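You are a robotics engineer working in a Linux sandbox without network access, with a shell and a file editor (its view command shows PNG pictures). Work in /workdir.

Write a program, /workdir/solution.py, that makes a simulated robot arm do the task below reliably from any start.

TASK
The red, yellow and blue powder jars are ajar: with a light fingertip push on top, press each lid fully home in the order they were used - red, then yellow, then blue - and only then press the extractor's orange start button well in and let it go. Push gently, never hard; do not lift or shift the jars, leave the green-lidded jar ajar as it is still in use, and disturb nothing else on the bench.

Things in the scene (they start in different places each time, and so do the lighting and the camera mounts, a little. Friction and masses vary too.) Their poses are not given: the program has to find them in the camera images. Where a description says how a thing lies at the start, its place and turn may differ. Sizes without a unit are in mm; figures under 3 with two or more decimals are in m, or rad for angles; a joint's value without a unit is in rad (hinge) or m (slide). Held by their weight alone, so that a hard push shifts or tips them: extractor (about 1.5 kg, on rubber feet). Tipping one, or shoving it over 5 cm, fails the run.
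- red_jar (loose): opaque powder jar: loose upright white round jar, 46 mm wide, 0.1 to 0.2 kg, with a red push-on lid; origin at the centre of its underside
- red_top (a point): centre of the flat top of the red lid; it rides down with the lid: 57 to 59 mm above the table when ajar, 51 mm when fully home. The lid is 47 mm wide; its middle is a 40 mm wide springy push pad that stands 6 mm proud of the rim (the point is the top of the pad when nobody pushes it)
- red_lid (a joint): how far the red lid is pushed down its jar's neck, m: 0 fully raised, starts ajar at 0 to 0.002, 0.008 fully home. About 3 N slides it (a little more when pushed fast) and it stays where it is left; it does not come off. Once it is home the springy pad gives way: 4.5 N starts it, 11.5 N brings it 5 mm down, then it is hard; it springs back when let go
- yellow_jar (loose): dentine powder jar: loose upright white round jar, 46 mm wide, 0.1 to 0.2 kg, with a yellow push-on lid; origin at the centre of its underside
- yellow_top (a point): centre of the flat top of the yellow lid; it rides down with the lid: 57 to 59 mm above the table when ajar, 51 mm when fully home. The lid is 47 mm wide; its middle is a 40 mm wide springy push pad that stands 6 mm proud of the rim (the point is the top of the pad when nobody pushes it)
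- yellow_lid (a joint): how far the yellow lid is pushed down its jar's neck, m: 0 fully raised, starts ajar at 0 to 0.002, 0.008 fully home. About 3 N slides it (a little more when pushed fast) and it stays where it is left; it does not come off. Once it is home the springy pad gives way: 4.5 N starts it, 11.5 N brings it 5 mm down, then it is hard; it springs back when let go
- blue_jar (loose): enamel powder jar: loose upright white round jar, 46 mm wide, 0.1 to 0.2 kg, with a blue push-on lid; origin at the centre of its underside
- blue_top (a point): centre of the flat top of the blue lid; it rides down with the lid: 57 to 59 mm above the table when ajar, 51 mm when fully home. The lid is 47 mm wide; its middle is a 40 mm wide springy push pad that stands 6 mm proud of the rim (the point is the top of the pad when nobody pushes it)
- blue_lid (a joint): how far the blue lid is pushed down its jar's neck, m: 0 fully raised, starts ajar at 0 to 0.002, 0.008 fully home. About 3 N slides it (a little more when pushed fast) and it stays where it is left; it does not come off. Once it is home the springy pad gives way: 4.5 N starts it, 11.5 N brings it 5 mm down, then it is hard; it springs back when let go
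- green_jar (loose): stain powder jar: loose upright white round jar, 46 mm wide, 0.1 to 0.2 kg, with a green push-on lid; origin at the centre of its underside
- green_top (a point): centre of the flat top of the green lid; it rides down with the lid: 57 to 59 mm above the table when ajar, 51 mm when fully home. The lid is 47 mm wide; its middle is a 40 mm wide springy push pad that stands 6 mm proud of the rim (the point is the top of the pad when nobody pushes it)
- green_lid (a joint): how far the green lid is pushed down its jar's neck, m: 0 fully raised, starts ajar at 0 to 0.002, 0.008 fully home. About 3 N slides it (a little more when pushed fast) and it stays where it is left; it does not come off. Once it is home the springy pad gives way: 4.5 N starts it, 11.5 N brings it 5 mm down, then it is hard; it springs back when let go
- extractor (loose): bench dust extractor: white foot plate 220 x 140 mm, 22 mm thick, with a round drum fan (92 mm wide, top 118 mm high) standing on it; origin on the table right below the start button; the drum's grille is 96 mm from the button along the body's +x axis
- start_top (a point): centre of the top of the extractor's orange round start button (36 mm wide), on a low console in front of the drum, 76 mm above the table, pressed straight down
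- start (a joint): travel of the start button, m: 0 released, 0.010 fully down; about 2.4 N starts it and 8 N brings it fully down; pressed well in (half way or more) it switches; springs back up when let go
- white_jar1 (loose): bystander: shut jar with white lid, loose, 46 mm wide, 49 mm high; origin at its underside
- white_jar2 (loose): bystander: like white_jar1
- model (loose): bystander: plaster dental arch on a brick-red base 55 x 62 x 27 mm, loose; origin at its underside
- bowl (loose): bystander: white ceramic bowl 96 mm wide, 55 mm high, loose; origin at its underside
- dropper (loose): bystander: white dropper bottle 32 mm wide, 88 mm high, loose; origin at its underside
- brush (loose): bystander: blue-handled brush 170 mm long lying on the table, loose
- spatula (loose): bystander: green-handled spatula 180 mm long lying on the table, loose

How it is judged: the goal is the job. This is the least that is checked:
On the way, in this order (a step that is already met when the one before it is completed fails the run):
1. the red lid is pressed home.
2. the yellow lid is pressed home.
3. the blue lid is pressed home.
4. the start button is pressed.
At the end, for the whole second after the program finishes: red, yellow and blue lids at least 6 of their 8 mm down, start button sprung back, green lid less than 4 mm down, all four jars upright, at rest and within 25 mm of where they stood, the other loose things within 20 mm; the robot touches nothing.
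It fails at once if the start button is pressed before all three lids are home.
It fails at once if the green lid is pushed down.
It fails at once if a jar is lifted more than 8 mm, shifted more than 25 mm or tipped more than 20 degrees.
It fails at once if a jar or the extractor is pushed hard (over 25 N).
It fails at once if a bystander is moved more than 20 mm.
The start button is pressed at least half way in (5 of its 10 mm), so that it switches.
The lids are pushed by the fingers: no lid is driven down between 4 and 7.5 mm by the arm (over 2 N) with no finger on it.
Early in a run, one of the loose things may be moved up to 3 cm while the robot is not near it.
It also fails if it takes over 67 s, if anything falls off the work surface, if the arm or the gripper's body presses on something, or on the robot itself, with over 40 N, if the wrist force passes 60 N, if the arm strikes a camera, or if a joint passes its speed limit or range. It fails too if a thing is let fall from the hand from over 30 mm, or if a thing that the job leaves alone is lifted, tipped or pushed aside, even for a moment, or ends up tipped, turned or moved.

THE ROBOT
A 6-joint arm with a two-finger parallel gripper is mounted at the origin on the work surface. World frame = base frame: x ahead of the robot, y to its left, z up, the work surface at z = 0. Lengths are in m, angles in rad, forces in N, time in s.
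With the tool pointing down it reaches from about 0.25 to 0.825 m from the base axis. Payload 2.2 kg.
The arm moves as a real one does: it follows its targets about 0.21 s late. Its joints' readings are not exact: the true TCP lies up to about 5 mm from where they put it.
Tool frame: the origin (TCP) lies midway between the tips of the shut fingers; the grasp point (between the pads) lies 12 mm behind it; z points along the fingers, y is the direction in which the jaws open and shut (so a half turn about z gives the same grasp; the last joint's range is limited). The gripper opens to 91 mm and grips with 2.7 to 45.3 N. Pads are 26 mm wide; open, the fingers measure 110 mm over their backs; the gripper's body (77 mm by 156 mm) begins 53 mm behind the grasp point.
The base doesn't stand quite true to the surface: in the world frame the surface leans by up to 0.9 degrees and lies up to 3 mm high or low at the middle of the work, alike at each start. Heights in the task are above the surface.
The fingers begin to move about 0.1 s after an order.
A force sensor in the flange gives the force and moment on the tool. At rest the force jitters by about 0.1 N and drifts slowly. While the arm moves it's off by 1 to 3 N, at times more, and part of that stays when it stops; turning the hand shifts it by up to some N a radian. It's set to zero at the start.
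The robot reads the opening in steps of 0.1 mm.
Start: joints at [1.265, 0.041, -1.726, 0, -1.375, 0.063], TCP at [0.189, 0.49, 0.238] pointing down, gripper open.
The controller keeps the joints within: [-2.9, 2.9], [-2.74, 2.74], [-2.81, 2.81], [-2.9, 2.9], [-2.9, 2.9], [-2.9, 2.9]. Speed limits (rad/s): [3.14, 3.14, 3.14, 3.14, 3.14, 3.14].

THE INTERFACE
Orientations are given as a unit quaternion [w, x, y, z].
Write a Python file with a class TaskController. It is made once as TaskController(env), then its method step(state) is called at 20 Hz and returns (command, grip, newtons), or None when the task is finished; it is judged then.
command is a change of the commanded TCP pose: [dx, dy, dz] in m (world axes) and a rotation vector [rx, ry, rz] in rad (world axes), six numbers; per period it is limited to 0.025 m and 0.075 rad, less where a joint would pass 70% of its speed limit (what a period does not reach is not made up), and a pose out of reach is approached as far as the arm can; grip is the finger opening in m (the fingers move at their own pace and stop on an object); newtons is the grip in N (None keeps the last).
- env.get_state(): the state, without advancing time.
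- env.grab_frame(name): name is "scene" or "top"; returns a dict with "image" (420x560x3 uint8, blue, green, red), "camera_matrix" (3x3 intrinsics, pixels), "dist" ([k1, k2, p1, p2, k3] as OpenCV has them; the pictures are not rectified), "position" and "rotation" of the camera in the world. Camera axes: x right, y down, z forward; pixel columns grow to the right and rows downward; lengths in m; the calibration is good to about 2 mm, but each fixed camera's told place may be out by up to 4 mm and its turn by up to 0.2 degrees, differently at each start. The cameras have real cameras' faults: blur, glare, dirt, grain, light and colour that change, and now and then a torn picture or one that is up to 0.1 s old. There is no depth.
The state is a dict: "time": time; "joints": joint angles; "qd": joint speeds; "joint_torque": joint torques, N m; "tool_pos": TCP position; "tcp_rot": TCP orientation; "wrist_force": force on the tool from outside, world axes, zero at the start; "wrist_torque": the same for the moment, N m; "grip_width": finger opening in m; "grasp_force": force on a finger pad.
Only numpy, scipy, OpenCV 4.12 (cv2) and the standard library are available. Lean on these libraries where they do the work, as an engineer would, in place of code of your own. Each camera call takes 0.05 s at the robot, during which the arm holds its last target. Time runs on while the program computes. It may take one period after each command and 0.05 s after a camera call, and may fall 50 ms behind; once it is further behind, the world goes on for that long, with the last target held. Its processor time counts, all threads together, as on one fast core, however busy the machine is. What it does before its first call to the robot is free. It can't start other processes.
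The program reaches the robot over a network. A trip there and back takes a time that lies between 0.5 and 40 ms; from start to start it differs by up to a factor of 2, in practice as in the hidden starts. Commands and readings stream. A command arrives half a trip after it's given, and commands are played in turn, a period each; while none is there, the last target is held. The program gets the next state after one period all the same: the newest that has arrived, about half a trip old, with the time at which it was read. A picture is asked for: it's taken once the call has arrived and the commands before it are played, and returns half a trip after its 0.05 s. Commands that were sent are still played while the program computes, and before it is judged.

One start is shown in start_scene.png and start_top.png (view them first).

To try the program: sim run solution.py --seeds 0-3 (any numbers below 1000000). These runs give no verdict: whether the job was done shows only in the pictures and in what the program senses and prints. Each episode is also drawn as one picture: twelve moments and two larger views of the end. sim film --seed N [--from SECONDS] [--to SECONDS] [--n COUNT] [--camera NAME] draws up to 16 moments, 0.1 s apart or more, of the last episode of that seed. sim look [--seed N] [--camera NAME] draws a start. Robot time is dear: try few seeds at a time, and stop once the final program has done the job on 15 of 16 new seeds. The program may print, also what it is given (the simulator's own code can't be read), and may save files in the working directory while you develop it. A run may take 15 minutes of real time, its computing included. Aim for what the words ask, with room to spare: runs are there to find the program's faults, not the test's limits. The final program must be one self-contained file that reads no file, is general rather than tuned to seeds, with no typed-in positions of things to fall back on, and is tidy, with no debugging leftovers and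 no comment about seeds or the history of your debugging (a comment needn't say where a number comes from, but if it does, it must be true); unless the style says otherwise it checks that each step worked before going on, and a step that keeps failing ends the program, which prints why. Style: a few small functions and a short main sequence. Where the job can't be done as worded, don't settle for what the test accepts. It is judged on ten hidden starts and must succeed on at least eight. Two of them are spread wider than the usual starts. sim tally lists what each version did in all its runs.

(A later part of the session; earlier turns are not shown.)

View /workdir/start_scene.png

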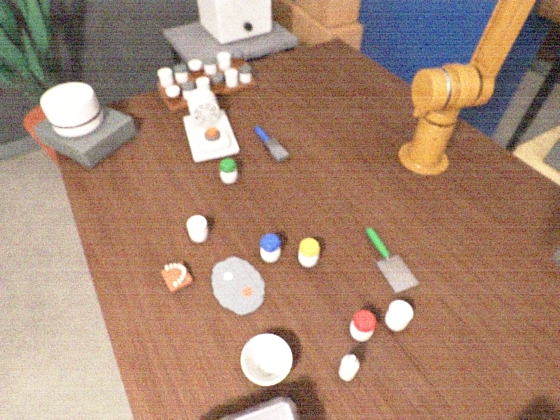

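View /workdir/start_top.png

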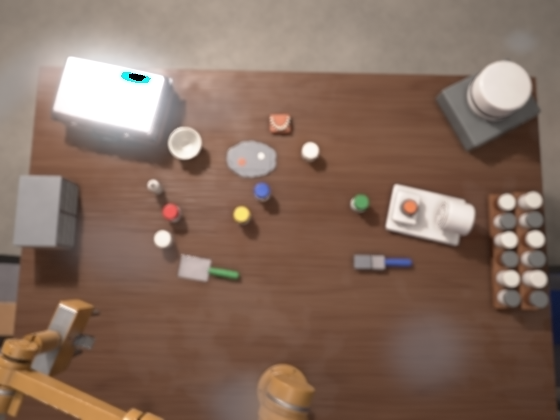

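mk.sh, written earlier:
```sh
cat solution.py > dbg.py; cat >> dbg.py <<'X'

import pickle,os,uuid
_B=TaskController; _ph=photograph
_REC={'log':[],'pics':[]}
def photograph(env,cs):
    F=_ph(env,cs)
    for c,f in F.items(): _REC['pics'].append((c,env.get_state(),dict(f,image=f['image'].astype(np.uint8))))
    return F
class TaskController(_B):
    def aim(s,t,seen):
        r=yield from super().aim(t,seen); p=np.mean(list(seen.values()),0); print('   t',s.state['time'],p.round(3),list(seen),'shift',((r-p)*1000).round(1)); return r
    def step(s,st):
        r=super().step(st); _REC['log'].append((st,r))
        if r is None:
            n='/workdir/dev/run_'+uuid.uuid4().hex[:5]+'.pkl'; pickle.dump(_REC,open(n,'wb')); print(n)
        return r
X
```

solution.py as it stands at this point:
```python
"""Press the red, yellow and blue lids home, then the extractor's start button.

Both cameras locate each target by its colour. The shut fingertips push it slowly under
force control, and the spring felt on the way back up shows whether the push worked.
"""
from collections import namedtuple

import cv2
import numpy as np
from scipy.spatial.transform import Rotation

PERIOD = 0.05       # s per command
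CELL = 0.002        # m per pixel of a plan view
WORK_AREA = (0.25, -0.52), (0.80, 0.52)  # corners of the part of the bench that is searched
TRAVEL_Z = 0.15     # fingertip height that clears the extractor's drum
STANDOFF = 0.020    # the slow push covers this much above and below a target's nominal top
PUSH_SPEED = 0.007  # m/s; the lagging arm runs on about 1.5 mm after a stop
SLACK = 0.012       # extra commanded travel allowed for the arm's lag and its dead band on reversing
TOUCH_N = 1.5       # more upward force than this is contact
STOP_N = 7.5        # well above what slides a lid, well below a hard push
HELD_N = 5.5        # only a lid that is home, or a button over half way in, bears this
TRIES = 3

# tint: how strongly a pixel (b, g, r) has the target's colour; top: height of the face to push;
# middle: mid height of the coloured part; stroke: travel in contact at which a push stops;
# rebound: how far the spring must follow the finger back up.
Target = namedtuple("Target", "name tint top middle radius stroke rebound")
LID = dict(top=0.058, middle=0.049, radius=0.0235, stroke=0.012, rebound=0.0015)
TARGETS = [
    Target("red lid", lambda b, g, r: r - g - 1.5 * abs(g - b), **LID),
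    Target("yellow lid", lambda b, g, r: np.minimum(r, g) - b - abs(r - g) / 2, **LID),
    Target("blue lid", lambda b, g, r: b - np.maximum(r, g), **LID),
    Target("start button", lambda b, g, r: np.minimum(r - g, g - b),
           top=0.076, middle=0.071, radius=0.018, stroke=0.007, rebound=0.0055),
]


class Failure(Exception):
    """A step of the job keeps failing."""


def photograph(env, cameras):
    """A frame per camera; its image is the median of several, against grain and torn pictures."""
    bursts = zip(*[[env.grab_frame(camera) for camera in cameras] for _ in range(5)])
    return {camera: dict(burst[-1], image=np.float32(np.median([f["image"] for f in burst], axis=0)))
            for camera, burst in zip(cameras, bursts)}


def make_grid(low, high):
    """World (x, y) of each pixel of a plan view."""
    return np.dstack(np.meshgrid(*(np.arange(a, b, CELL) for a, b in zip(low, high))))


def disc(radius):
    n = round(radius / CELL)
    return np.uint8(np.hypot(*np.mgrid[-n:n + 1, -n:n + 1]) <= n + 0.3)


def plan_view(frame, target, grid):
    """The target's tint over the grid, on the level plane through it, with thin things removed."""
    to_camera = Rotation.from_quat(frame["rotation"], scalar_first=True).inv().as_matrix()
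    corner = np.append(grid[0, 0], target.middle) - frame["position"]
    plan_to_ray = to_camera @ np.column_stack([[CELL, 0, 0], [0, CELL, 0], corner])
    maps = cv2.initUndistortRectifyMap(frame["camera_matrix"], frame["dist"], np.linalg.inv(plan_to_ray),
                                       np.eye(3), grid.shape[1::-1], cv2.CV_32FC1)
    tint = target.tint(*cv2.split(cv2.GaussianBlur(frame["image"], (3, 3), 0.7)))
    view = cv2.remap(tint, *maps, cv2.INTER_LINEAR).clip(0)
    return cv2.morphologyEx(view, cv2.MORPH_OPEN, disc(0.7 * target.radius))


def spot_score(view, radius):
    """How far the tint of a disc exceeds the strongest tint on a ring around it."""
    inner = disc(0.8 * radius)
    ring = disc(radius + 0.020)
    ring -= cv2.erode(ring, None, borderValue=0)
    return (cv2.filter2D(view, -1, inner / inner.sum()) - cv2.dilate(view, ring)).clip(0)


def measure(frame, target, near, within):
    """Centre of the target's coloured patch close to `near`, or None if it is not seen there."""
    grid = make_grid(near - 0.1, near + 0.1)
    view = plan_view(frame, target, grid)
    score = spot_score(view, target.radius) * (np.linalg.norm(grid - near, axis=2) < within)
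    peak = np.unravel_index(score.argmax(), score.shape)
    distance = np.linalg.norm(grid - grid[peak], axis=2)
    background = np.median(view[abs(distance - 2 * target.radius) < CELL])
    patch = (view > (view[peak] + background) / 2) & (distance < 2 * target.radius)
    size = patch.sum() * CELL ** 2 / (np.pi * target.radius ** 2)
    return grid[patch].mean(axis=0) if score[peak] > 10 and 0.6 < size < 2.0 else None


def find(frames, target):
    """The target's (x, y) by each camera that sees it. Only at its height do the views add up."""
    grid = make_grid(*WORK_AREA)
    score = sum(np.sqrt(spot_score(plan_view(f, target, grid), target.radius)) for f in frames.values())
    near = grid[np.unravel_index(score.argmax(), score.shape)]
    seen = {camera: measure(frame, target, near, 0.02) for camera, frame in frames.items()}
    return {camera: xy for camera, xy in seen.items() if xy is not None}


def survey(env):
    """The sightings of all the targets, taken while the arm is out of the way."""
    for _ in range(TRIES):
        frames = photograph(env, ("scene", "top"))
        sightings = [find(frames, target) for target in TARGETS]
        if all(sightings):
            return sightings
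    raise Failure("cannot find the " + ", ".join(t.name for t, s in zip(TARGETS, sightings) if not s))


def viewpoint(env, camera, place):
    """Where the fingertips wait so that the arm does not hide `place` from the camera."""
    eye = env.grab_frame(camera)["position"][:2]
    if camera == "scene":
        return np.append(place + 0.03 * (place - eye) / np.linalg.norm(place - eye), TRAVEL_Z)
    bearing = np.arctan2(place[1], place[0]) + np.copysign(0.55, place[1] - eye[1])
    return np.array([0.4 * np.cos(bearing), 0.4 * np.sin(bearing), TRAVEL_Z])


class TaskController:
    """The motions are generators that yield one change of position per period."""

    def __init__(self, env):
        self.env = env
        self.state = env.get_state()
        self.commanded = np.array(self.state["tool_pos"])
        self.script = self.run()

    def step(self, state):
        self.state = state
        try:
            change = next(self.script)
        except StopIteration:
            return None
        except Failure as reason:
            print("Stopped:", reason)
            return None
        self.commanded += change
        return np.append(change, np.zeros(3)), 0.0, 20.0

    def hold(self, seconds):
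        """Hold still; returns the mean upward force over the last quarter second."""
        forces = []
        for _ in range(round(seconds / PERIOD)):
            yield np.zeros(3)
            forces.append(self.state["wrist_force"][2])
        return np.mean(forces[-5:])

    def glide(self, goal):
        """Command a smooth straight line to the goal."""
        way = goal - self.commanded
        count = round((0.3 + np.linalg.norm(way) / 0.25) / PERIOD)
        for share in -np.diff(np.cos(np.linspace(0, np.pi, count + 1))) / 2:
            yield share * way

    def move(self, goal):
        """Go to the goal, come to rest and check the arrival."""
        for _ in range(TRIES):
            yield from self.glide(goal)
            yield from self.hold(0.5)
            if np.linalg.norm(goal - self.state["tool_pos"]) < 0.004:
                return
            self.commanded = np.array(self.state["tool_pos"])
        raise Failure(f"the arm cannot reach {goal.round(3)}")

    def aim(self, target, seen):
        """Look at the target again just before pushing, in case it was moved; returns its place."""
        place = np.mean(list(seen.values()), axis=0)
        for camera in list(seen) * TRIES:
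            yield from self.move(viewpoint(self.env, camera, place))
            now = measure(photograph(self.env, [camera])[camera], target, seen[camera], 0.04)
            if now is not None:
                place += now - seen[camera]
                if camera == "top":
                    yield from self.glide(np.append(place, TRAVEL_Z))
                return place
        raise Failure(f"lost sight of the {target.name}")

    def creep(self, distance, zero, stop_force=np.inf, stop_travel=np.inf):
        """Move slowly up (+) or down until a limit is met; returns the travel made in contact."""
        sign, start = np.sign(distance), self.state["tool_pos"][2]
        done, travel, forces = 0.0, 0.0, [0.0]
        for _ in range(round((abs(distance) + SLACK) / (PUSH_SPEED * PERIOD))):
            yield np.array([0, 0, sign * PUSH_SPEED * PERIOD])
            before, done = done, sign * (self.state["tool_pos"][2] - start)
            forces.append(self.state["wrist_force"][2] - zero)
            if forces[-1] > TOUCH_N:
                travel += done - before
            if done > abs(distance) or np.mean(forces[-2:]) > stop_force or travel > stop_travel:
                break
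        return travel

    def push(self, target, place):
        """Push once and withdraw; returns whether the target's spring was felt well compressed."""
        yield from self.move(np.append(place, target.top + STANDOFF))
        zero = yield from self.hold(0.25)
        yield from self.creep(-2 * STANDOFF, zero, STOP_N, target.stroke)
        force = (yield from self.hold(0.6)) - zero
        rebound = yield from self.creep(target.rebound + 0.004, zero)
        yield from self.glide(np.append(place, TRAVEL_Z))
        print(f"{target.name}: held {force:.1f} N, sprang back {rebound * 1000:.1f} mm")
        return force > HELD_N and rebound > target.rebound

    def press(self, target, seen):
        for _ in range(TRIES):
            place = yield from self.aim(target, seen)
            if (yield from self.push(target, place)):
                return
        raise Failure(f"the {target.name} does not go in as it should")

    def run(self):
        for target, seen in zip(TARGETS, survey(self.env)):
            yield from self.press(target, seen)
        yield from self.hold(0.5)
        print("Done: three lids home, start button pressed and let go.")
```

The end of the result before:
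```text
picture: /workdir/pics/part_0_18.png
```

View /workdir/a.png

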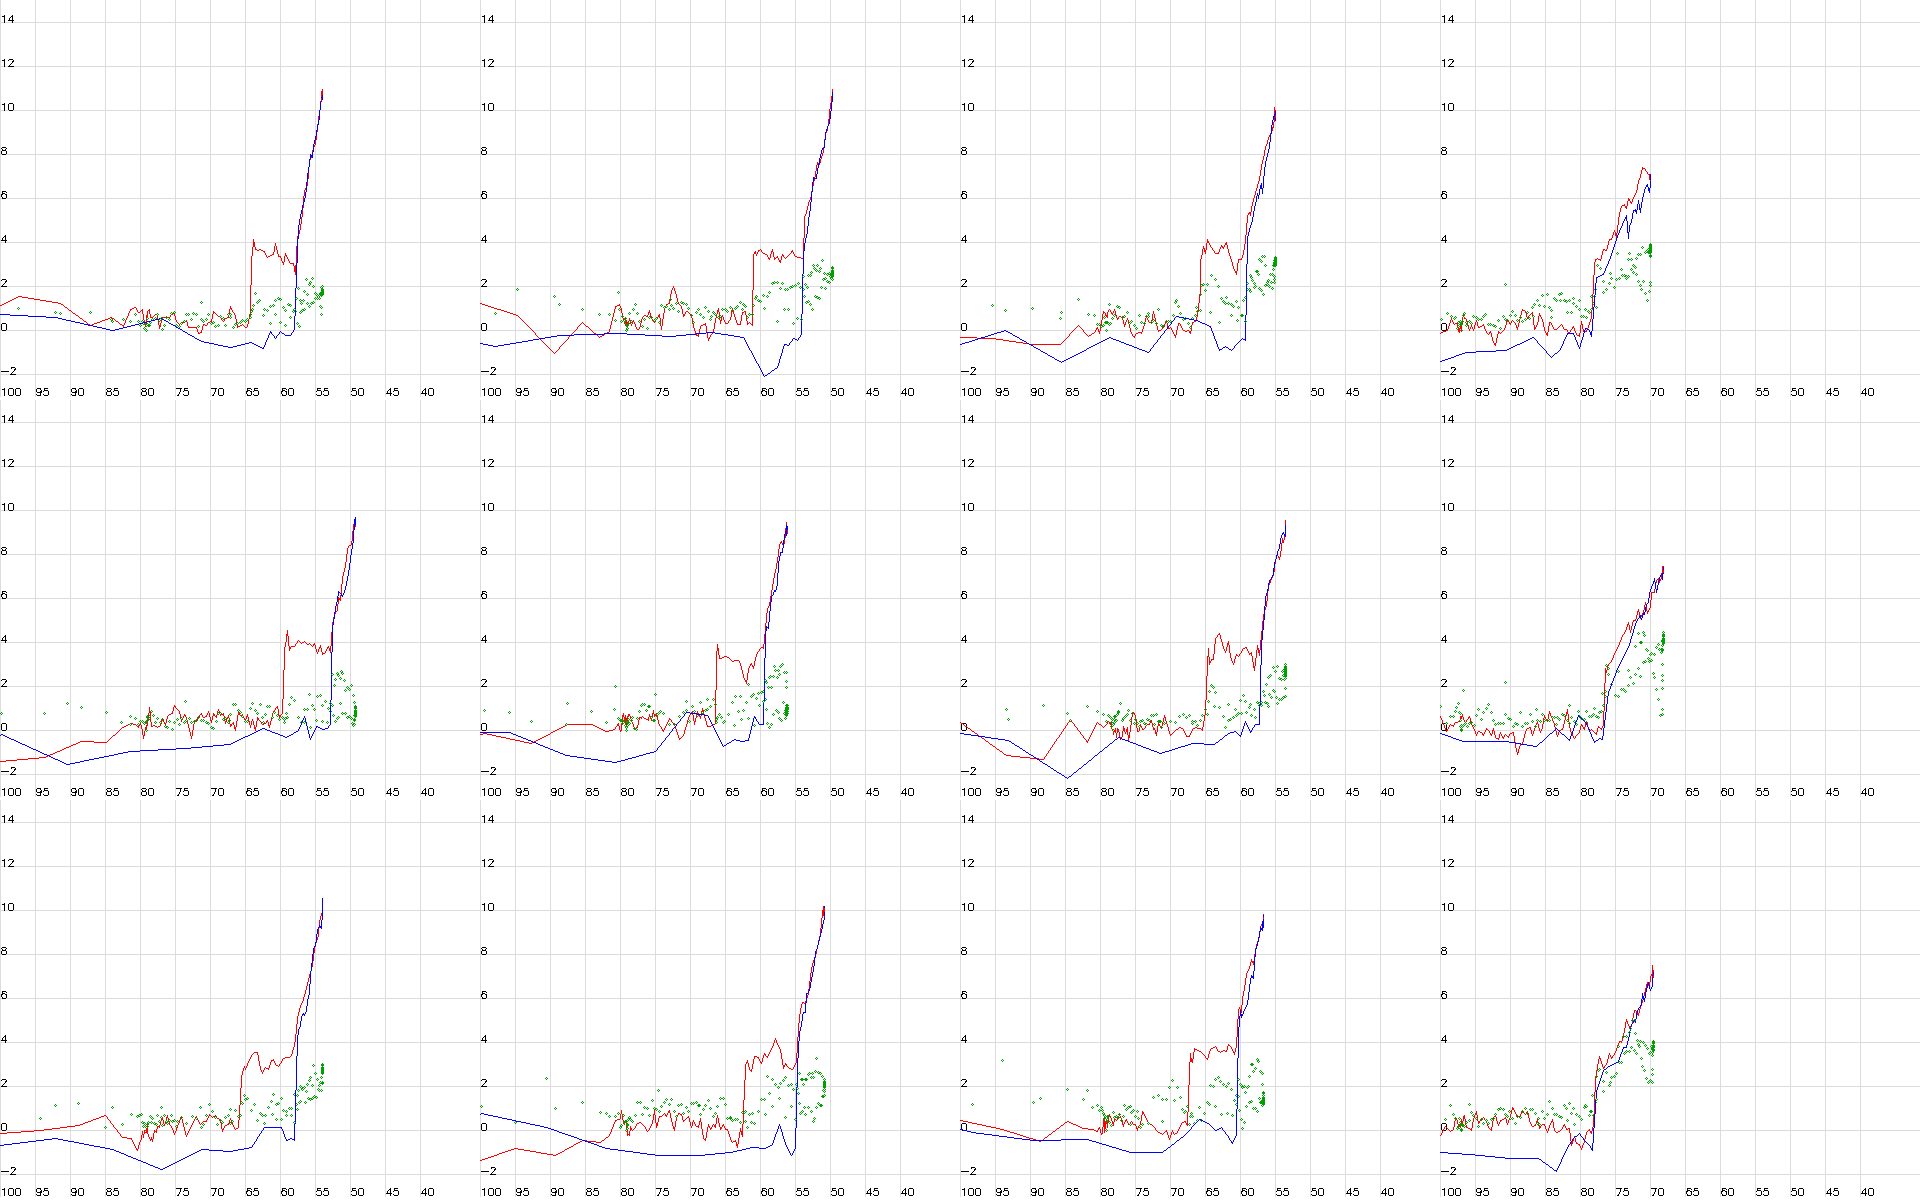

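```bash
cd /workdir; python3 - <<'E'
s=open('solution.py').read()
s=s.replace("        yield from self.creep(-2 * STANDOFF","        travel = yield from self.creep(-2 * STANDOFF")
s=s.replace('''print(f"{target.name}: held {force:.1f} N, sprang back {rebound * 1000:.1f} mm")''','''print(f"{target.name}: stop ordered {travel * 1000:.1f} mm in, held {force:.1f} N, "
              f"sprang back {rebound * 1000:.1f} mm")''')
s=s.replace('''                if camera == "top":
''','''                if camera == "top":  # this viewpoint is well aside: come back before going down
''')
open('solution.py','w').write(s)
E
sh mk.sh; cat >> dbg.py <<'E'
_sv=survey
def survey(env):
    offs=np.array([[.017,.025],[-.017,-.025],[.025,-.017],[.012,.027]])
    return [{c:xy+o for c,xy in s.items()} for s,o in zip(_sv(env),offs)]
E
sim run dbg.py --seeds 19,27; cat solution.py
```

```text
seed 19: ran (46.49 s, 0.17 s of it while the program computed)
  peaks (forces smoothed over 0.04 s; joint_speed as a share of its limit): {'wrist_N': 9.75, 'joint_speed': 0.25}
  printed:
       t 3.9583 [0.508 0.039] ['scene', 'top'] shift [-17.2 -24.8]
    red lid: stop ordered 9.2 mm in, held 9.4 N, sprang back 3.6 mm
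       t 14.3417 [0.413 0.212] ['scene', 'top'] shift [16.5 24.9]
    yellow lid: stop ordered 8.4 mm in, held 10.1 N, sprang back 3.2 mm
       t 24.125 [0.604 0.315] ['scene', 'top'] shift [-25.1  17.1]
    blue lid: stop ordered 10.8 mm in, held 9.1 N, sprang back 3.8 mm
       t 35.8083 [ 0.505 -0.238] ['scene', 'top'] shift [-11.9 -26.9]
    start button: stop ordered 7.0 mm in, held 7.1 N, sprang back 8.3 mm
    Done: three lids home, start button pressed and let go.
    /workdir/dev/run_b9586.pkl
seed 27: ran (51.67 s, 0.19 s of it while the program computed)
  peaks (forces smoothed over 0.04 s; joint_speed as a share of its limit): {'wrist_N': 10.12, 'joint_speed': 0.3}
  printed:
       t 4.225 [0.493 0.195] ['top'] shift [-17. -25.]
    red lid: stop ordered 9.1 mm in, held 10.3 N, sprang back 3.3 mm
       t 14.5417 [ 0.402 -0.12 ] ['scene', 'top'] shift [16.3 24.9]
    yellow lid: stop ordered 10.9 mm in, held 10.5 N, sprang back 3.7 mm
       t 28.1083 [0.561 0.234] ['top'] shift [-24.8  17.2]
    blue lid: stop ordered 9.5 mm in, held 9.0 N, sprang back 3.9 mm
       t 41.35 [ 0.486 -0.171] ['top'] shift [-11.8 -27.4]
    start button: stop ordered 7.2 mm in, held 6.9 N, sprang back 7.0 mm
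    Done: three lids home, start button pressed and let go.
    /workdir/dev/run_c0b22.pkl
seed 19 drawn, picture: /workdir/pics/film_40_19.png
seed 27 drawn, picture: /workdir/pics/film_40_27.png
2 run
"""Press the red, yellow and blue lids home, then the extractor's start button.

Both cameras locate each target by its colour. The shut fingertips push it slowly under
force control, and the spring felt on the way back up shows whether the push worked.
"""
from collections import namedtuple

import cv2
import numpy as np
from scipy.spatial.transform import Rotation

PERIOD = 0.05       # s per command
CELL = 0.002        # m per pixel of a plan view
WORK_AREA = (0.25, -0.52), (0.80, 0.52)  # corners of the part of the bench that is searched
TRAVEL_Z = 0.15     # fingertip height that clears the extractor's drum
STANDOFF = 0.020    # the slow push covers this much above and below a target's nominal top
PUSH_SPEED = 0.007  # m/s; the lagging arm runs on about 1.5 mm after a stop
SLACK = 0.012       # extra commanded travel allowed for the arm's lag and its dead band on reversing
TOUCH_N = 1.5       # more upward force than this is contact
STOP_N = 7.5        # well above what slides a lid, well below a hard push
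HELD_N = 5.5        # only a lid that is home, or a button over half way in, bears this
TRIES = 3

# tint: how strongly a pixel (b, g, r) has the target's colour; top: height of the face to push;
# middle: mid height of the coloured part; stroke: travel in contact at which a push stops;
# rebound: how far the spring must follow the finger back up.
Target = namedtuple("Target", "name tint top middle radius stroke rebound")
LID = dict(top=0.058, middle=0.049, radius=0.0235, stroke=0.012, rebound=0.0015)
TARGETS = [
    Target("red lid", lambda b, g, r: r - g - 1.5 * abs(g - b), **LID),
    Target("yellow lid", lambda b, g, r: np.minimum(r, g) - b - abs(r - g) / 2, **LID),
    Target("blue lid", lambda b, g, r: b - np.maximum(r, g), **LID),
    Target("start button", lambda b, g, r: np.minimum(r - g, g - b),
           top=0.076, middle=0.071, radius=0.018, stroke=0.007, rebound=0.0055),
]


class Failure(Exception):
    """A step of the job keeps failing."""


def photograph(env, cameras):
    """A frame per camera; its image is the median of several, against grain and torn pictures."""
    bursts = zip(*[[env.grab_frame(camera) for camera in cameras] for _ in range(5)])
    return {camera: dict(burst[-1], image=np.float32(np.median([f["image"] for f in burst], axis=0)))
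            for camera, burst in zip(cameras, bursts)}


def make_grid(low, high):
    """World (x, y) of each pixel of a plan view."""
    return np.dstack(np.meshgrid(*(np.arange(a, b, CELL) for a, b in zip(low, high))))


def disc(radius):
    n = round(radius / CELL)
    return np.uint8(np.hypot(*np.mgrid[-n:n + 1, -n:n + 1]) <= n + 0.3)


def plan_view(frame, target, grid):
    """The target's tint over the grid, on the level plane through it, with thin things removed."""
    to_camera = Rotation.from_quat(frame["rotation"], scalar_first=True).inv().as_matrix()
    corner = np.append(grid[0, 0], target.middle) - frame["position"]
    plan_to_ray = to_camera @ np.column_stack([[CELL, 0, 0], [0, CELL, 0], corner])
    maps = cv2.initUndistortRectifyMap(frame["camera_matrix"], frame["dist"], np.linalg.inv(plan_to_ray),
                                       np.eye(3), grid.shape[1::-1], cv2.CV_32FC1)
    tint = target.tint(*cv2.split(cv2.GaussianBlur(frame["image"], (3, 3), 0.7)))
    view = cv2.remap(tint, *maps, cv2.INTER_LINEAR).clip(0)
    return cv2.morphologyEx(view, cv2.MORPH_OPEN, disc(0.7 * target.radius))


def spot_score(view, radius):
    """How far the tint of a disc exceeds the strongest tint on a ring around it."""
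    inner = disc(0.8 * radius)
    ring = disc(radius + 0.020)
    ring -= cv2.erode(ring, None, borderValue=0)
    return (cv2.filter2D(view, -1, inner / inner.sum()) - cv2.dilate(view, ring)).clip(0)


def measure(frame, target, near, within):
    """Centre of the target's coloured patch close to `near`, or None if it is not seen there."""
    grid = make_grid(near - 0.1, near + 0.1)
    view = plan_view(frame, target, grid)
    score = spot_score(view, target.radius) * (np.linalg.norm(grid - near, axis=2) < within)
    peak = np.unravel_index(score.argmax(), score.shape)
    distance = np.linalg.norm(grid - grid[peak], axis=2)
    background = np.median(view[abs(distance - 2 * target.radius) < CELL])
    patch = (view > (view[peak] + background) / 2) & (distance < 2 * target.radius)
    size = patch.sum() * CELL ** 2 / (np.pi * target.radius ** 2)
    return grid[patch].mean(axis=0) if score[peak] > 10 and 0.6 < size < 2.0 else None


def find(frames, target):
    """The target's (x, y) by each camera that sees it. Only at its height do the views add up."""
    grid = make_grid(*WORK_AREA)
    score = sum(np.sqrt(spot_score(plan_view(f, target, grid), target.radius)) for f in frames.values())
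    near = grid[np.unravel_index(score.argmax(), score.shape)]
    seen = {camera: measure(frame, target, near, 0.02) for camera, frame in frames.items()}
    return {camera: xy for camera, xy in seen.items() if xy is not None}


def survey(env):
    """The sightings of all the targets, taken while the arm is out of the way."""
    for _ in range(TRIES):
        frames = photograph(env, ("scene", "top"))
        sightings = [find(frames, target) for target in TARGETS]
        if all(sightings):
            return sightings
    raise Failure("cannot find the " + ", ".join(t.name for t, s in zip(TARGETS, sightings) if not s))


def viewpoint(env, camera, place):
    """Where the fingertips wait so that the arm does not hide `place` from the camera."""
    eye = env.grab_frame(camera)["position"][:2]
    if camera == "scene":
        return np.append(place + 0.03 * (place - eye) / np.linalg.norm(place - eye), TRAVEL_Z)
    bearing = np.arctan2(place[1], place[0]) + np.copysign(0.55, place[1] - eye[1])
    return np.array([0.4 * np.cos(bearing), 0.4 * np.sin(bearing), TRAVEL_Z])


class TaskController:
    """The motions are generators that yield one change of position per period."""

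    def __init__(self, env):
        self.env = env
        self.state = env.get_state()
        self.commanded = np.array(self.state["tool_pos"])
        self.script = self.run()

    def step(self, state):
        self.state = state
        try:
            change = next(self.script)
        except StopIteration:
            return None
        except Failure as reason:
            print("Stopped:", reason)
            return None
        self.commanded += change
        return np.append(change, np.zeros(3)), 0.0, 20.0

    def hold(self, seconds):
        """Hold still; returns the mean upward force over the last quarter second."""
        forces = []
        for _ in range(round(seconds / PERIOD)):
            yield np.zeros(3)
            forces.append(self.state["wrist_force"][2])
        return np.mean(forces[-5:])

    def glide(self, goal):
        """Command a smooth straight line to the goal."""
        way = goal - self.commanded
        count = round((0.3 + np.linalg.norm(way) / 0.25) / PERIOD)
        for share in -np.diff(np.cos(np.linspace(0, np.pi, count + 1))) / 2:
            yield share * way

    def move(self, goal):
        """Go to the goal, come to rest and check the arrival."""
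        for _ in range(TRIES):
            yield from self.glide(goal)
            yield from self.hold(0.5)
            if np.linalg.norm(goal - self.state["tool_pos"]) < 0.004:
                return
            self.commanded = np.array(self.state["tool_pos"])
        raise Failure(f"the arm cannot reach {goal.round(3)}")

    def aim(self, target, seen):
        """Look at the target again just before pushing, in case it was moved; returns its place."""
        place = np.mean(list(seen.values()), axis=0)
        for camera in list(seen) * TRIES:
            yield from self.move(viewpoint(self.env, camera, place))
            now = measure(photograph(self.env, [camera])[camera], target, seen[camera], 0.04)
            if now is not None:
                place += now - seen[camera]
                if camera == "top":  # this viewpoint is well aside: come back before going down
                    yield from self.glide(np.append(place, TRAVEL_Z))
                return place
        raise Failure(f"lost sight of the {target.name}")

    def creep(self, distance, zero, stop_force=np.inf, stop_travel=np.inf):
        """Move slowly up (+) or down until a limit is met; returns the travel made in contact."""
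        sign, start = np.sign(distance), self.state["tool_pos"][2]
        done, travel, forces = 0.0, 0.0, [0.0]
        for _ in range(round((abs(distance) + SLACK) / (PUSH_SPEED * PERIOD))):
            yield np.array([0, 0, sign * PUSH_SPEED * PERIOD])
            before, done = done, sign * (self.state["tool_pos"][2] - start)
            forces.append(self.state["wrist_force"][2] - zero)
            if forces[-1] > TOUCH_N:
                travel += done - before
            if done > abs(distance) or np.mean(forces[-2:]) > stop_force or travel > stop_travel:
                break
        return travel

    def push(self, target, place):
        """Push once and withdraw; returns whether the target's spring was felt well compressed."""
        yield from self.move(np.append(place, target.top + STANDOFF))
        zero = yield from self.hold(0.25)
        travel = yield from self.creep(-2 * STANDOFF, zero, STOP_N, target.stroke)
        force = (yield from self.hold(0.6)) - zero
        rebound = yield from self.creep(target.rebound + 0.004, zero)
        yield from self.glide(np.append(place, TRAVEL_Z))
        print(f"{target.name}: stop ordered {travel * 1000:.1f} mm in, held {force:.1f} N, "
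              f"sprang back {rebound * 1000:.1f} mm")
        return force > HELD_N and rebound > target.rebound

    def press(self, target, seen):
        for _ in range(TRIES):
            place = yield from self.aim(target, seen)
            if (yield from self.push(target, place)):
                return
        raise Failure(f"the {target.name} does not go in as it should")

    def run(self):
        for target, seen in zip(TARGETS, survey(self.env)):
            yield from self.press(target, seen)
        yield from self.hold(0.5)
        print("Done: three lids home, start button pressed and let go.")
```

```bash
cd /workdir; sim run solution.py --seeds 1000-1007 | grep -v printed: | sed 's/(forces.*limit)//'
```

```text
seed 1000: ran (46.85 s, 0.17 s of it while the program computed)
  peaks : {'wrist_N': 9.77, 'joint_speed': 0.23}
    red lid: stop ordered 9.6 mm in, held 9.7 N, sprang back 3.6 mm
    yellow lid: stop ordered 8.8 mm in, held 9.3 N, sprang back 3.4 mm
    blue lid: stop ordered 8.7 mm in, held 9.2 N, sprang back 3.8 mm
    start button: stop ordered 7.3 mm in, held 7.6 N, sprang back 8.0 mm
    Done: three lids home, start button pressed and let go.
seed 1001: ran (46.13 s, 0.13 s of it while the program computed)
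  peaks : {'wrist_N': 10.32, 'joint_speed': 0.22}
    red lid: stop ordered 10.5 mm in, held 9.9 N, sprang back 3.7 mm
    yellow lid: stop ordered 10.7 mm in, held 9.1 N, sprang back 3.9 mm
    blue lid: stop ordered 10.1 mm in, held 9.1 N, sprang back 3.1 mm
    start button: stop ordered 7.2 mm in, held 6.9 N, sprang back 7.6 mm
    Done: three lids home, start button pressed and let go.
seed 1002: ran (46.71 s, 0.26 s of it while the program computed)
  peaks : {'wrist_N': 10.17, 'joint_speed': 0.19}
    red lid: stop ordered 10.5 mm in, held 9.4 N, sprang back 3.6 mm
    yellow lid: stop ordered 10.4 mm in, held 9.2 N, sprang back 3.3 mm
    blue lid: stop ordered 10.7 mm in, held 9.2 N, sprang back 3.8 mm
    start button: stop ordered 7.2 mm in, held 6.8 N, sprang back 8.0 mm
    Done: three lids home, start button pressed and let go.
seed 1003: ran (48.46 s, 0.22 s of it while the program computed)
  peaks : {'wrist_N': 9.87, 'joint_speed': 0.25}
    red lid: stop ordered 8.8 mm in, held 8.8 N, sprang back 3.4 mm
    yellow lid: stop ordered 10.0 mm in, held 10.0 N, sprang back 3.4 mm
    blue lid: stop ordered 8.8 mm in, held 10.0 N, sprang back 3.6 mm
    start button: stop ordered 7.3 mm in, held 7.0 N, sprang back 8.0 mm
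    Done: three lids home, start button pressed and let go.
seed 1004: ran (47.9 s, 0.15 s of it while the program computed)
  peaks : {'wrist_N': 9.71, 'joint_speed': 0.31}
    red lid: stop ordered 8.5 mm in, held 9.7 N, sprang back 3.7 mm
    yellow lid: stop ordered 9.1 mm in, held 9.1 N, sprang back 3.2 mm
    blue lid: stop ordered 9.2 mm in, held 9.2 N, sprang back 3.4 mm
    start button: stop ordered 7.3 mm in, held 7.0 N, sprang back 7.5 mm
    Done: three lids home, start button pressed and let go.
seed 1005: ran (45.62 s, 0.12 s of it while the program computed)
  peaks : {'wrist_N': 11.15, 'joint_speed': 0.23}
    red lid: stop ordered 9.6 mm in, held 10.7 N, sprang back 4.2 mm
    yellow lid: stop ordered 9.7 mm in, held 9.4 N, sprang back 4.3 mm
    blue lid: stop ordered 9.7 mm in, held 9.0 N, sprang back 3.5 mm
    start button: stop ordered 7.3 mm in, held 7.8 N, sprang back 8.1 mm
    Done: three lids home, start button pressed and let go.
seed 1006: ran (47.6 s, 0.11 s of it while the program computed)
  peaks : {'wrist_N': 10.02, 'joint_speed': 0.27}
    red lid: stop ordered 9.2 mm in, held 9.1 N, sprang back 3.1 mm
    yellow lid: stop ordered 9.1 mm in, held 10.0 N, sprang back 3.8 mm
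    blue lid: stop ordered 10.3 mm in, held 9.7 N, sprang back 3.6 mm
    start button: stop ordered 7.2 mm in, held 7.0 N, sprang back 7.7 mm
    Done: three lids home, start button pressed and let go.
seed 1007: ran (46.21 s, 0.16 s of it while the program computed)
  peaks : {'wrist_N': 10.13, 'joint_speed': 0.26}
    red lid: stop ordered 9.3 mm in, held 9.6 N, sprang back 3.9 mm
    yellow lid: stop ordered 9.8 mm in, held 8.5 N, sprang back 3.1 mm
    blue lid: stop ordered 9.1 mm in, held 9.4 N, sprang back 3.1 mm
    start button: stop ordered 7.3 mm in, held 7.1 N, sprang back 8.0 mm
    Done: three lids home, start button pressed and let go.
seed 1000 drawn, picture: /workdir/pics/film_48_1000.png
seed 1001 drawn, picture: /workdir/pics/film_48_1001.png
seed 1002 drawn, picture: /workdir/pics/film_48_1002.png
seed 1003 drawn, picture: /workdir/pics/film_48_1003.png
seed 1004 drawn, picture: /workdir/pics/film_48_1004.png
seed 1005 drawn, picture: /workdir/pics/film_48_1005.png
seed 1006 drawn, picture: /workdir/pics/film_48_1006.png
seed 1007 drawn, picture: /workdir/pics/film_48_1007.png
8 run
```

```bash
cd /workdir; sim run solution.py --seeds 1008-1015 | grep -v -e printed: -e drawn | sed 's/(forces.*limit)//'; sim tally
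python3 - <<'E'
import cv2,glob,numpy as np
T=[]
for s in range(1000,1016):
    im=cv2.imread(glob.glob(f'/workdir/pics/film_*_{s}.png')[0])
    a=im[0:225,0:300];b=im[450:675,900:1200]
    g=lambda i:cv2.cvtColor(i,6)
    o=np.dstack([g(a),g(a),g(b)])[35:225,50:260]
    T.append(cv2.putText(cv2.resize(o,None,fx=2.3,fy=2.3,interpolation=cv2.INTER_CUBIC),str(s),(5,20),0,.7,(0,255,255),2))
cv2.imwrite('/workdir/a.png',np.vstack([np.hstack(T[i:i+4]) for i in range(0,16,4)]))
E
```

View /workdir/a.png

```text
seed 1008: ran (49.48 s, 0.11 s of it while the program computed)
  peaks : {'wrist_N': 10.44, 'joint_speed': 0.25}
    red lid: stop ordered 9.9 mm in, held 8.9 N, sprang back 3.0 mm
    yellow lid: stop ordered 9.7 mm in, held 8.7 N, sprang back 3.9 mm
    blue lid: stop ordered 9.3 mm in, held 9.6 N, sprang back 3.7 mm
    start button: stop ordered 7.2 mm in, held 7.5 N, sprang back 7.9 mm
    Done: three lids home, start button pressed and let go.
seed 1009: ran (48.88 s, 0.11 s of it while the program computed)
  peaks : {'wrist_N': 10.73, 'joint_speed': 0.26}
    red lid: stop ordered 10.3 mm in, held 8.9 N, sprang back 3.8 mm
    yellow lid: stop ordered 10.7 mm in, held 9.3 N, sprang back 4.1 mm
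    blue lid: stop ordered 11.0 mm in, held 9.4 N, sprang back 4.1 mm
    start button: stop ordered 7.2 mm in, held 7.3 N, sprang back 7.5 mm
    Done: three lids home, start button pressed and let go.
seed 1010: ran (48.0 s, 0.12 s of it while the program computed)
  peaks : {'wrist_N': 10.12, 'joint_speed': 0.3}
    red lid: stop ordered 10.3 mm in, held 9.4 N, sprang back 3.4 mm
    yellow lid: stop ordered 10.7 mm in, held 9.6 N, sprang back 4.0 mm
    blue lid: stop ordered 9.0 mm in, held 9.5 N, sprang back 4.0 mm
    start button: stop ordered 7.3 mm in, held 6.8 N, sprang back 7.7 mm
    Done: three lids home, start button pressed and let go.
seed 1011: ran (46.73 s, 0.1 s of it while the program computed)
  peaks : {'wrist_N': 10.49, 'joint_speed': 0.3}
    red lid: stop ordered 10.2 mm in, held 9.7 N, sprang back 4.3 mm
    yellow lid: stop ordered 9.2 mm in, held 8.9 N, sprang back 3.4 mm
    blue lid: stop ordered 10.6 mm in, held 9.8 N, sprang back 3.5 mm
    start button: stop ordered 7.3 mm in, held 7.6 N, sprang back 7.1 mm
    Done: three lids home, start button pressed and let go.
seed 1012: ran (45.98 s, 0.12 s of it while the program computed)
  peaks : {'wrist_N': 10.64, 'joint_speed': 0.24}
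    red lid: stop ordered 10.1 mm in, held 9.4 N, sprang back 3.5 mm
    yellow lid: stop ordered 9.5 mm in, held 9.5 N, sprang back 4.3 mm
    blue lid: stop ordered 8.9 mm in, held 8.2 N, sprang back 3.4 mm
    start button: stop ordered 7.0 mm in, held 7.7 N, sprang back 7.7 mm
    Done: three lids home, start button pressed and let go.
seed 1013: ran (46.81 s, 0.12 s of it while the program computed)
  peaks : {'wrist_N': 10.08, 'joint_speed': 0.22}
    red lid: stop ordered 10.4 mm in, held 9.2 N, sprang back 3.7 mm
    yellow lid: stop ordered 9.5 mm in, held 8.8 N, sprang back 3.5 mm
    blue lid: stop ordered 9.4 mm in, held 10.3 N, sprang back 3.7 mm
    start button: stop ordered 7.0 mm in, held 6.9 N, sprang back 7.3 mm
    Done: three lids home, start button pressed and let go.
seed 1014: ran (49.51 s, 0.14 s of it while the program computed)
  peaks : {'wrist_N': 10.01, 'joint_speed': 0.24}
    red lid: stop ordered 9.9 mm in, held 9.5 N, sprang back 3.5 mm
    yellow lid: stop ordered 9.2 mm in, held 10.1 N, sprang back 3.9 mm
    blue lid: stop ordered 10.1 mm in, held 10.2 N, sprang back 3.7 mm
    start button: stop ordered 7.3 mm in, held 7.1 N, sprang back 7.4 mm
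    Done: three lids home, start button pressed and let go.
seed 1015: ran (46.87 s, 0.17 s of it while the program computed)
  peaks : {'wrist_N': 10.52, 'joint_speed': 0.2}
    red lid: stop ordered 8.7 mm in, held 8.7 N, sprang back 3.1 mm
    yellow lid: stop ordered 9.4 mm in, held 10.0 N, sprang back 3.9 mm
    blue lid: stop ordered 10.2 mm in, held 10.1 N, sprang back 4.4 mm
    start button: stop ordered 7.0 mm in, held 6.3 N, sprang back 7.6 mm
    Done: three lids home, start button pressed and let go.
8 run
version 1, cap.py: 4 runs, on seeds 0-3; peak wrist force 0 N, highest fall 0 mm, largest shift of a thing to be left alone 0 mm
version 2, dbg.py: 2 runs, on seeds 0-1; peak wrist force 12 N, highest fall 0 mm, largest shift of a thing to be left alone 2 mm
version 3, dbg.py: 4 runs, on seeds 2-5; peak wrist force 11 N, highest fall 0 mm, largest shift of a thing to be left alone 4 mm
version 4, cap.py: 24 runs, on seeds 10-33; peak wrist force 0 N, highest fall 0 mm, largest shift of a thing to be left alone 0 mm
version 5, dbg.py: 4 runs, on seeds 17-18,27,32; peak wrist force 10 N, highest fall 0 mm, largest shift of a thing to be left alone 3 mm
version 6, dbg.py: 2 runs, on seeds 19,27; peak wrist force 10 N, highest fall 0 mm, largest shift of a thing to be left alone 3 mm
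version 7, solution.py as it stands: 16 runs, on seeds 1000-1015; peak wrist force 11 N, highest fall 0 mm, largest shift of a thing to be left alone 3 mm
```

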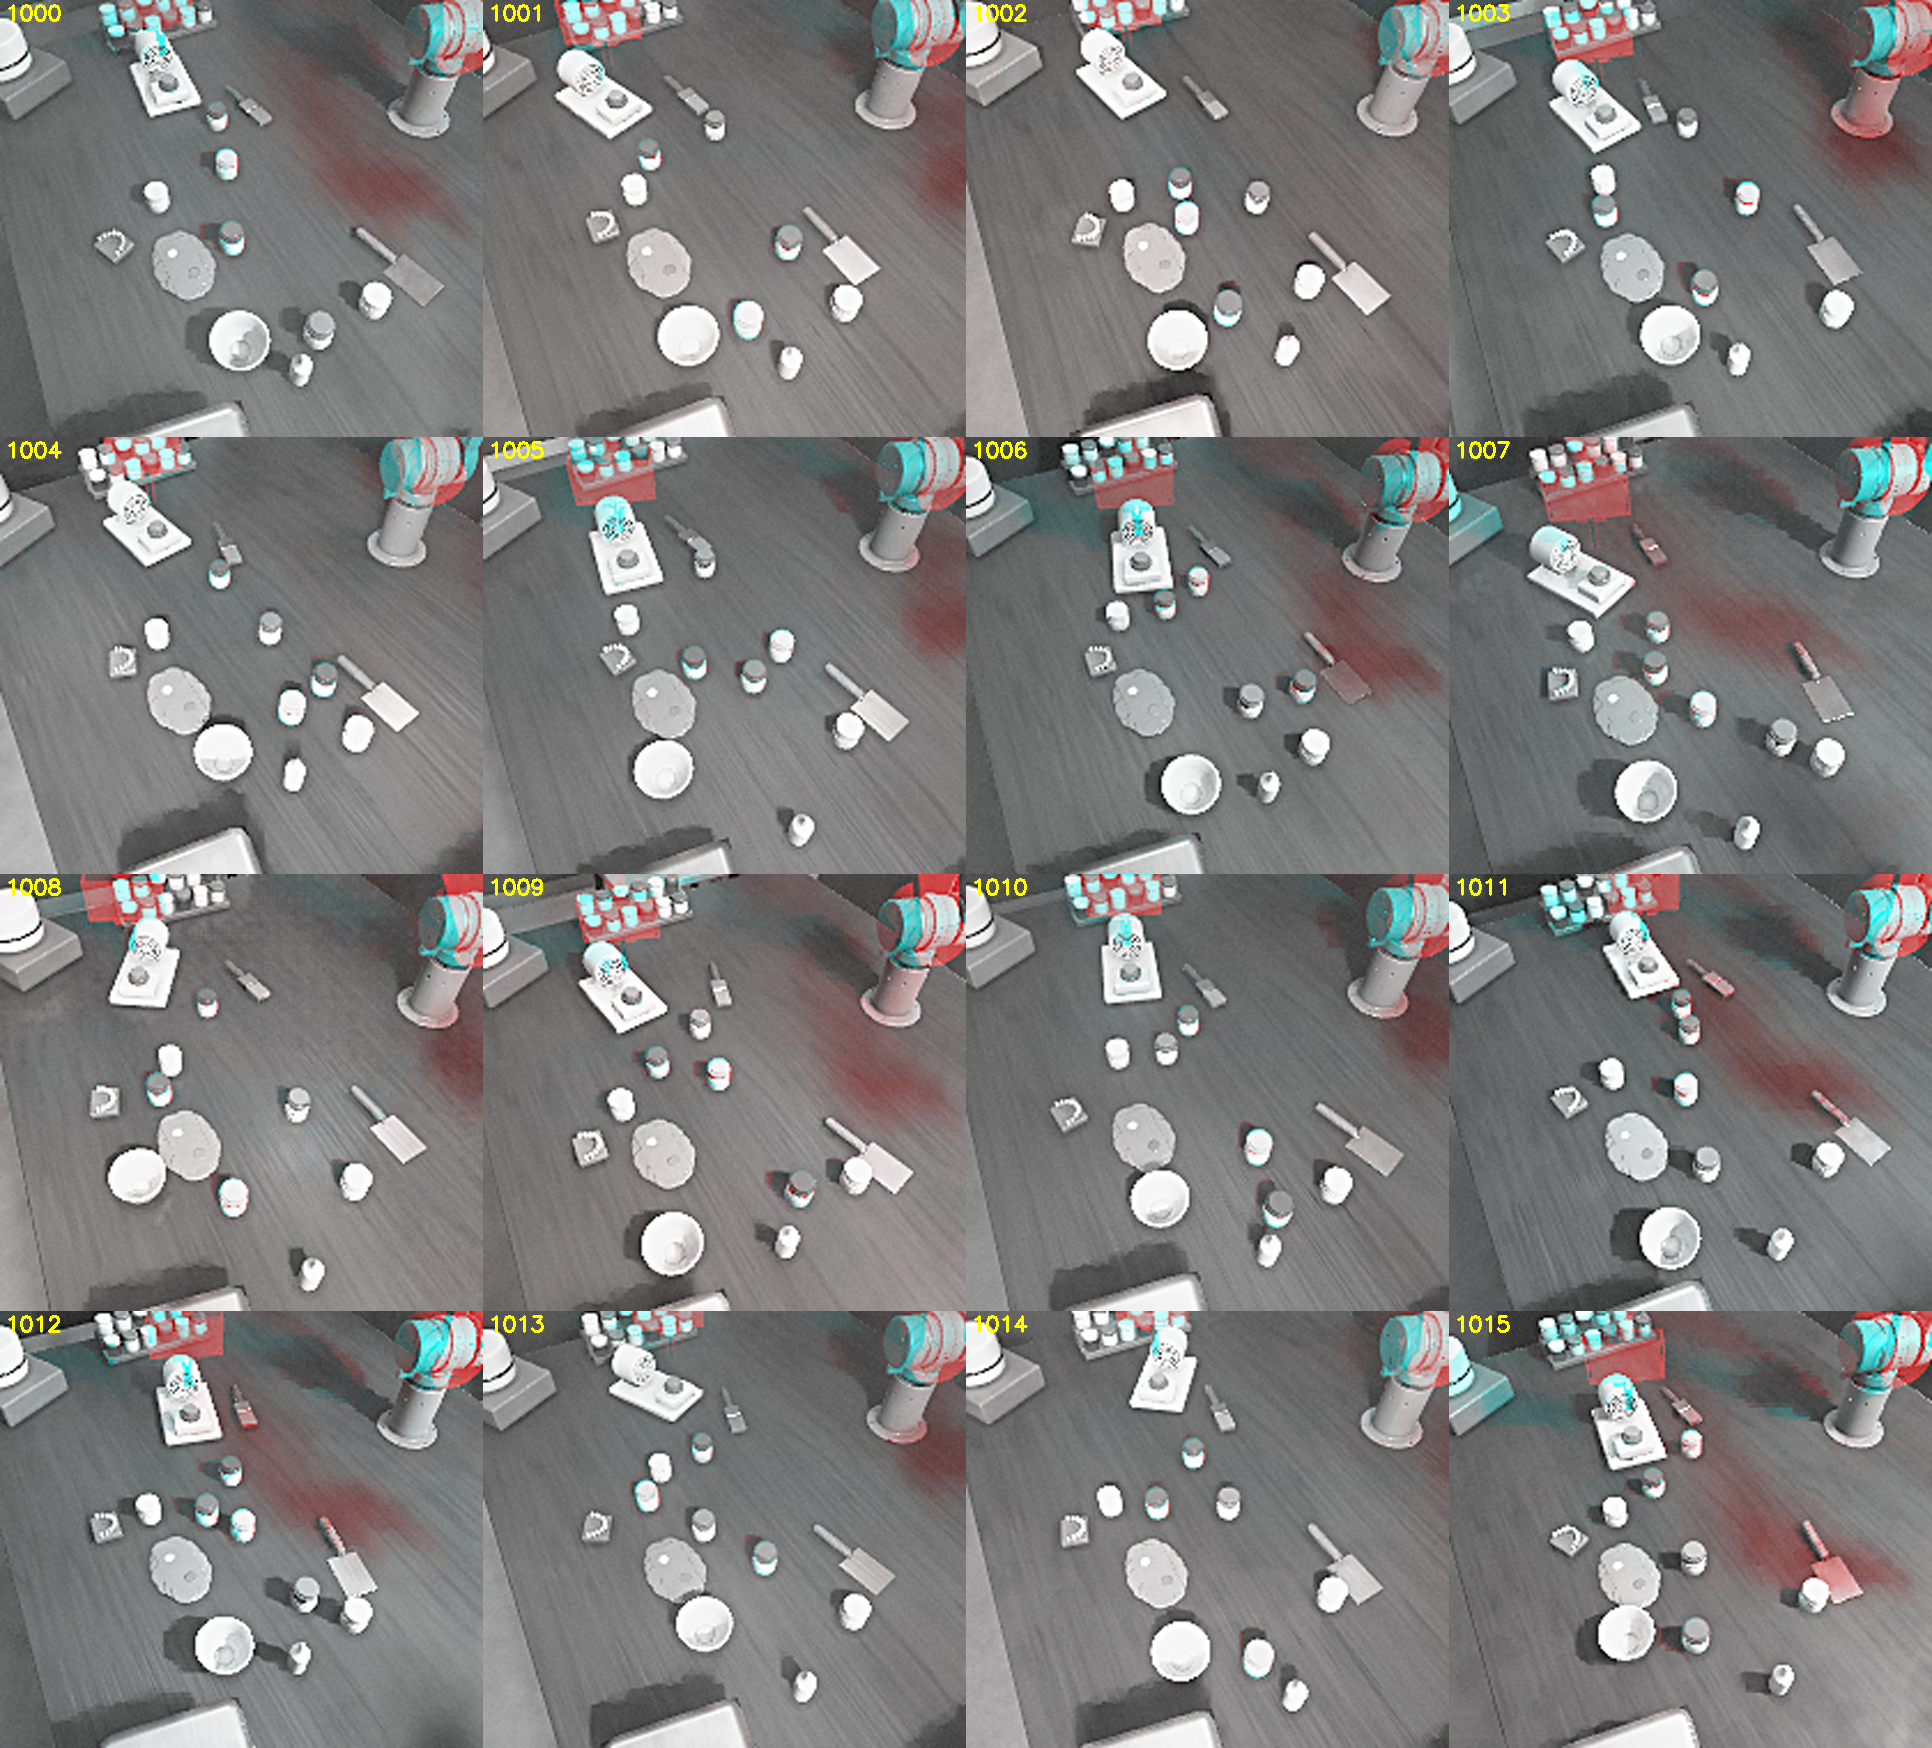

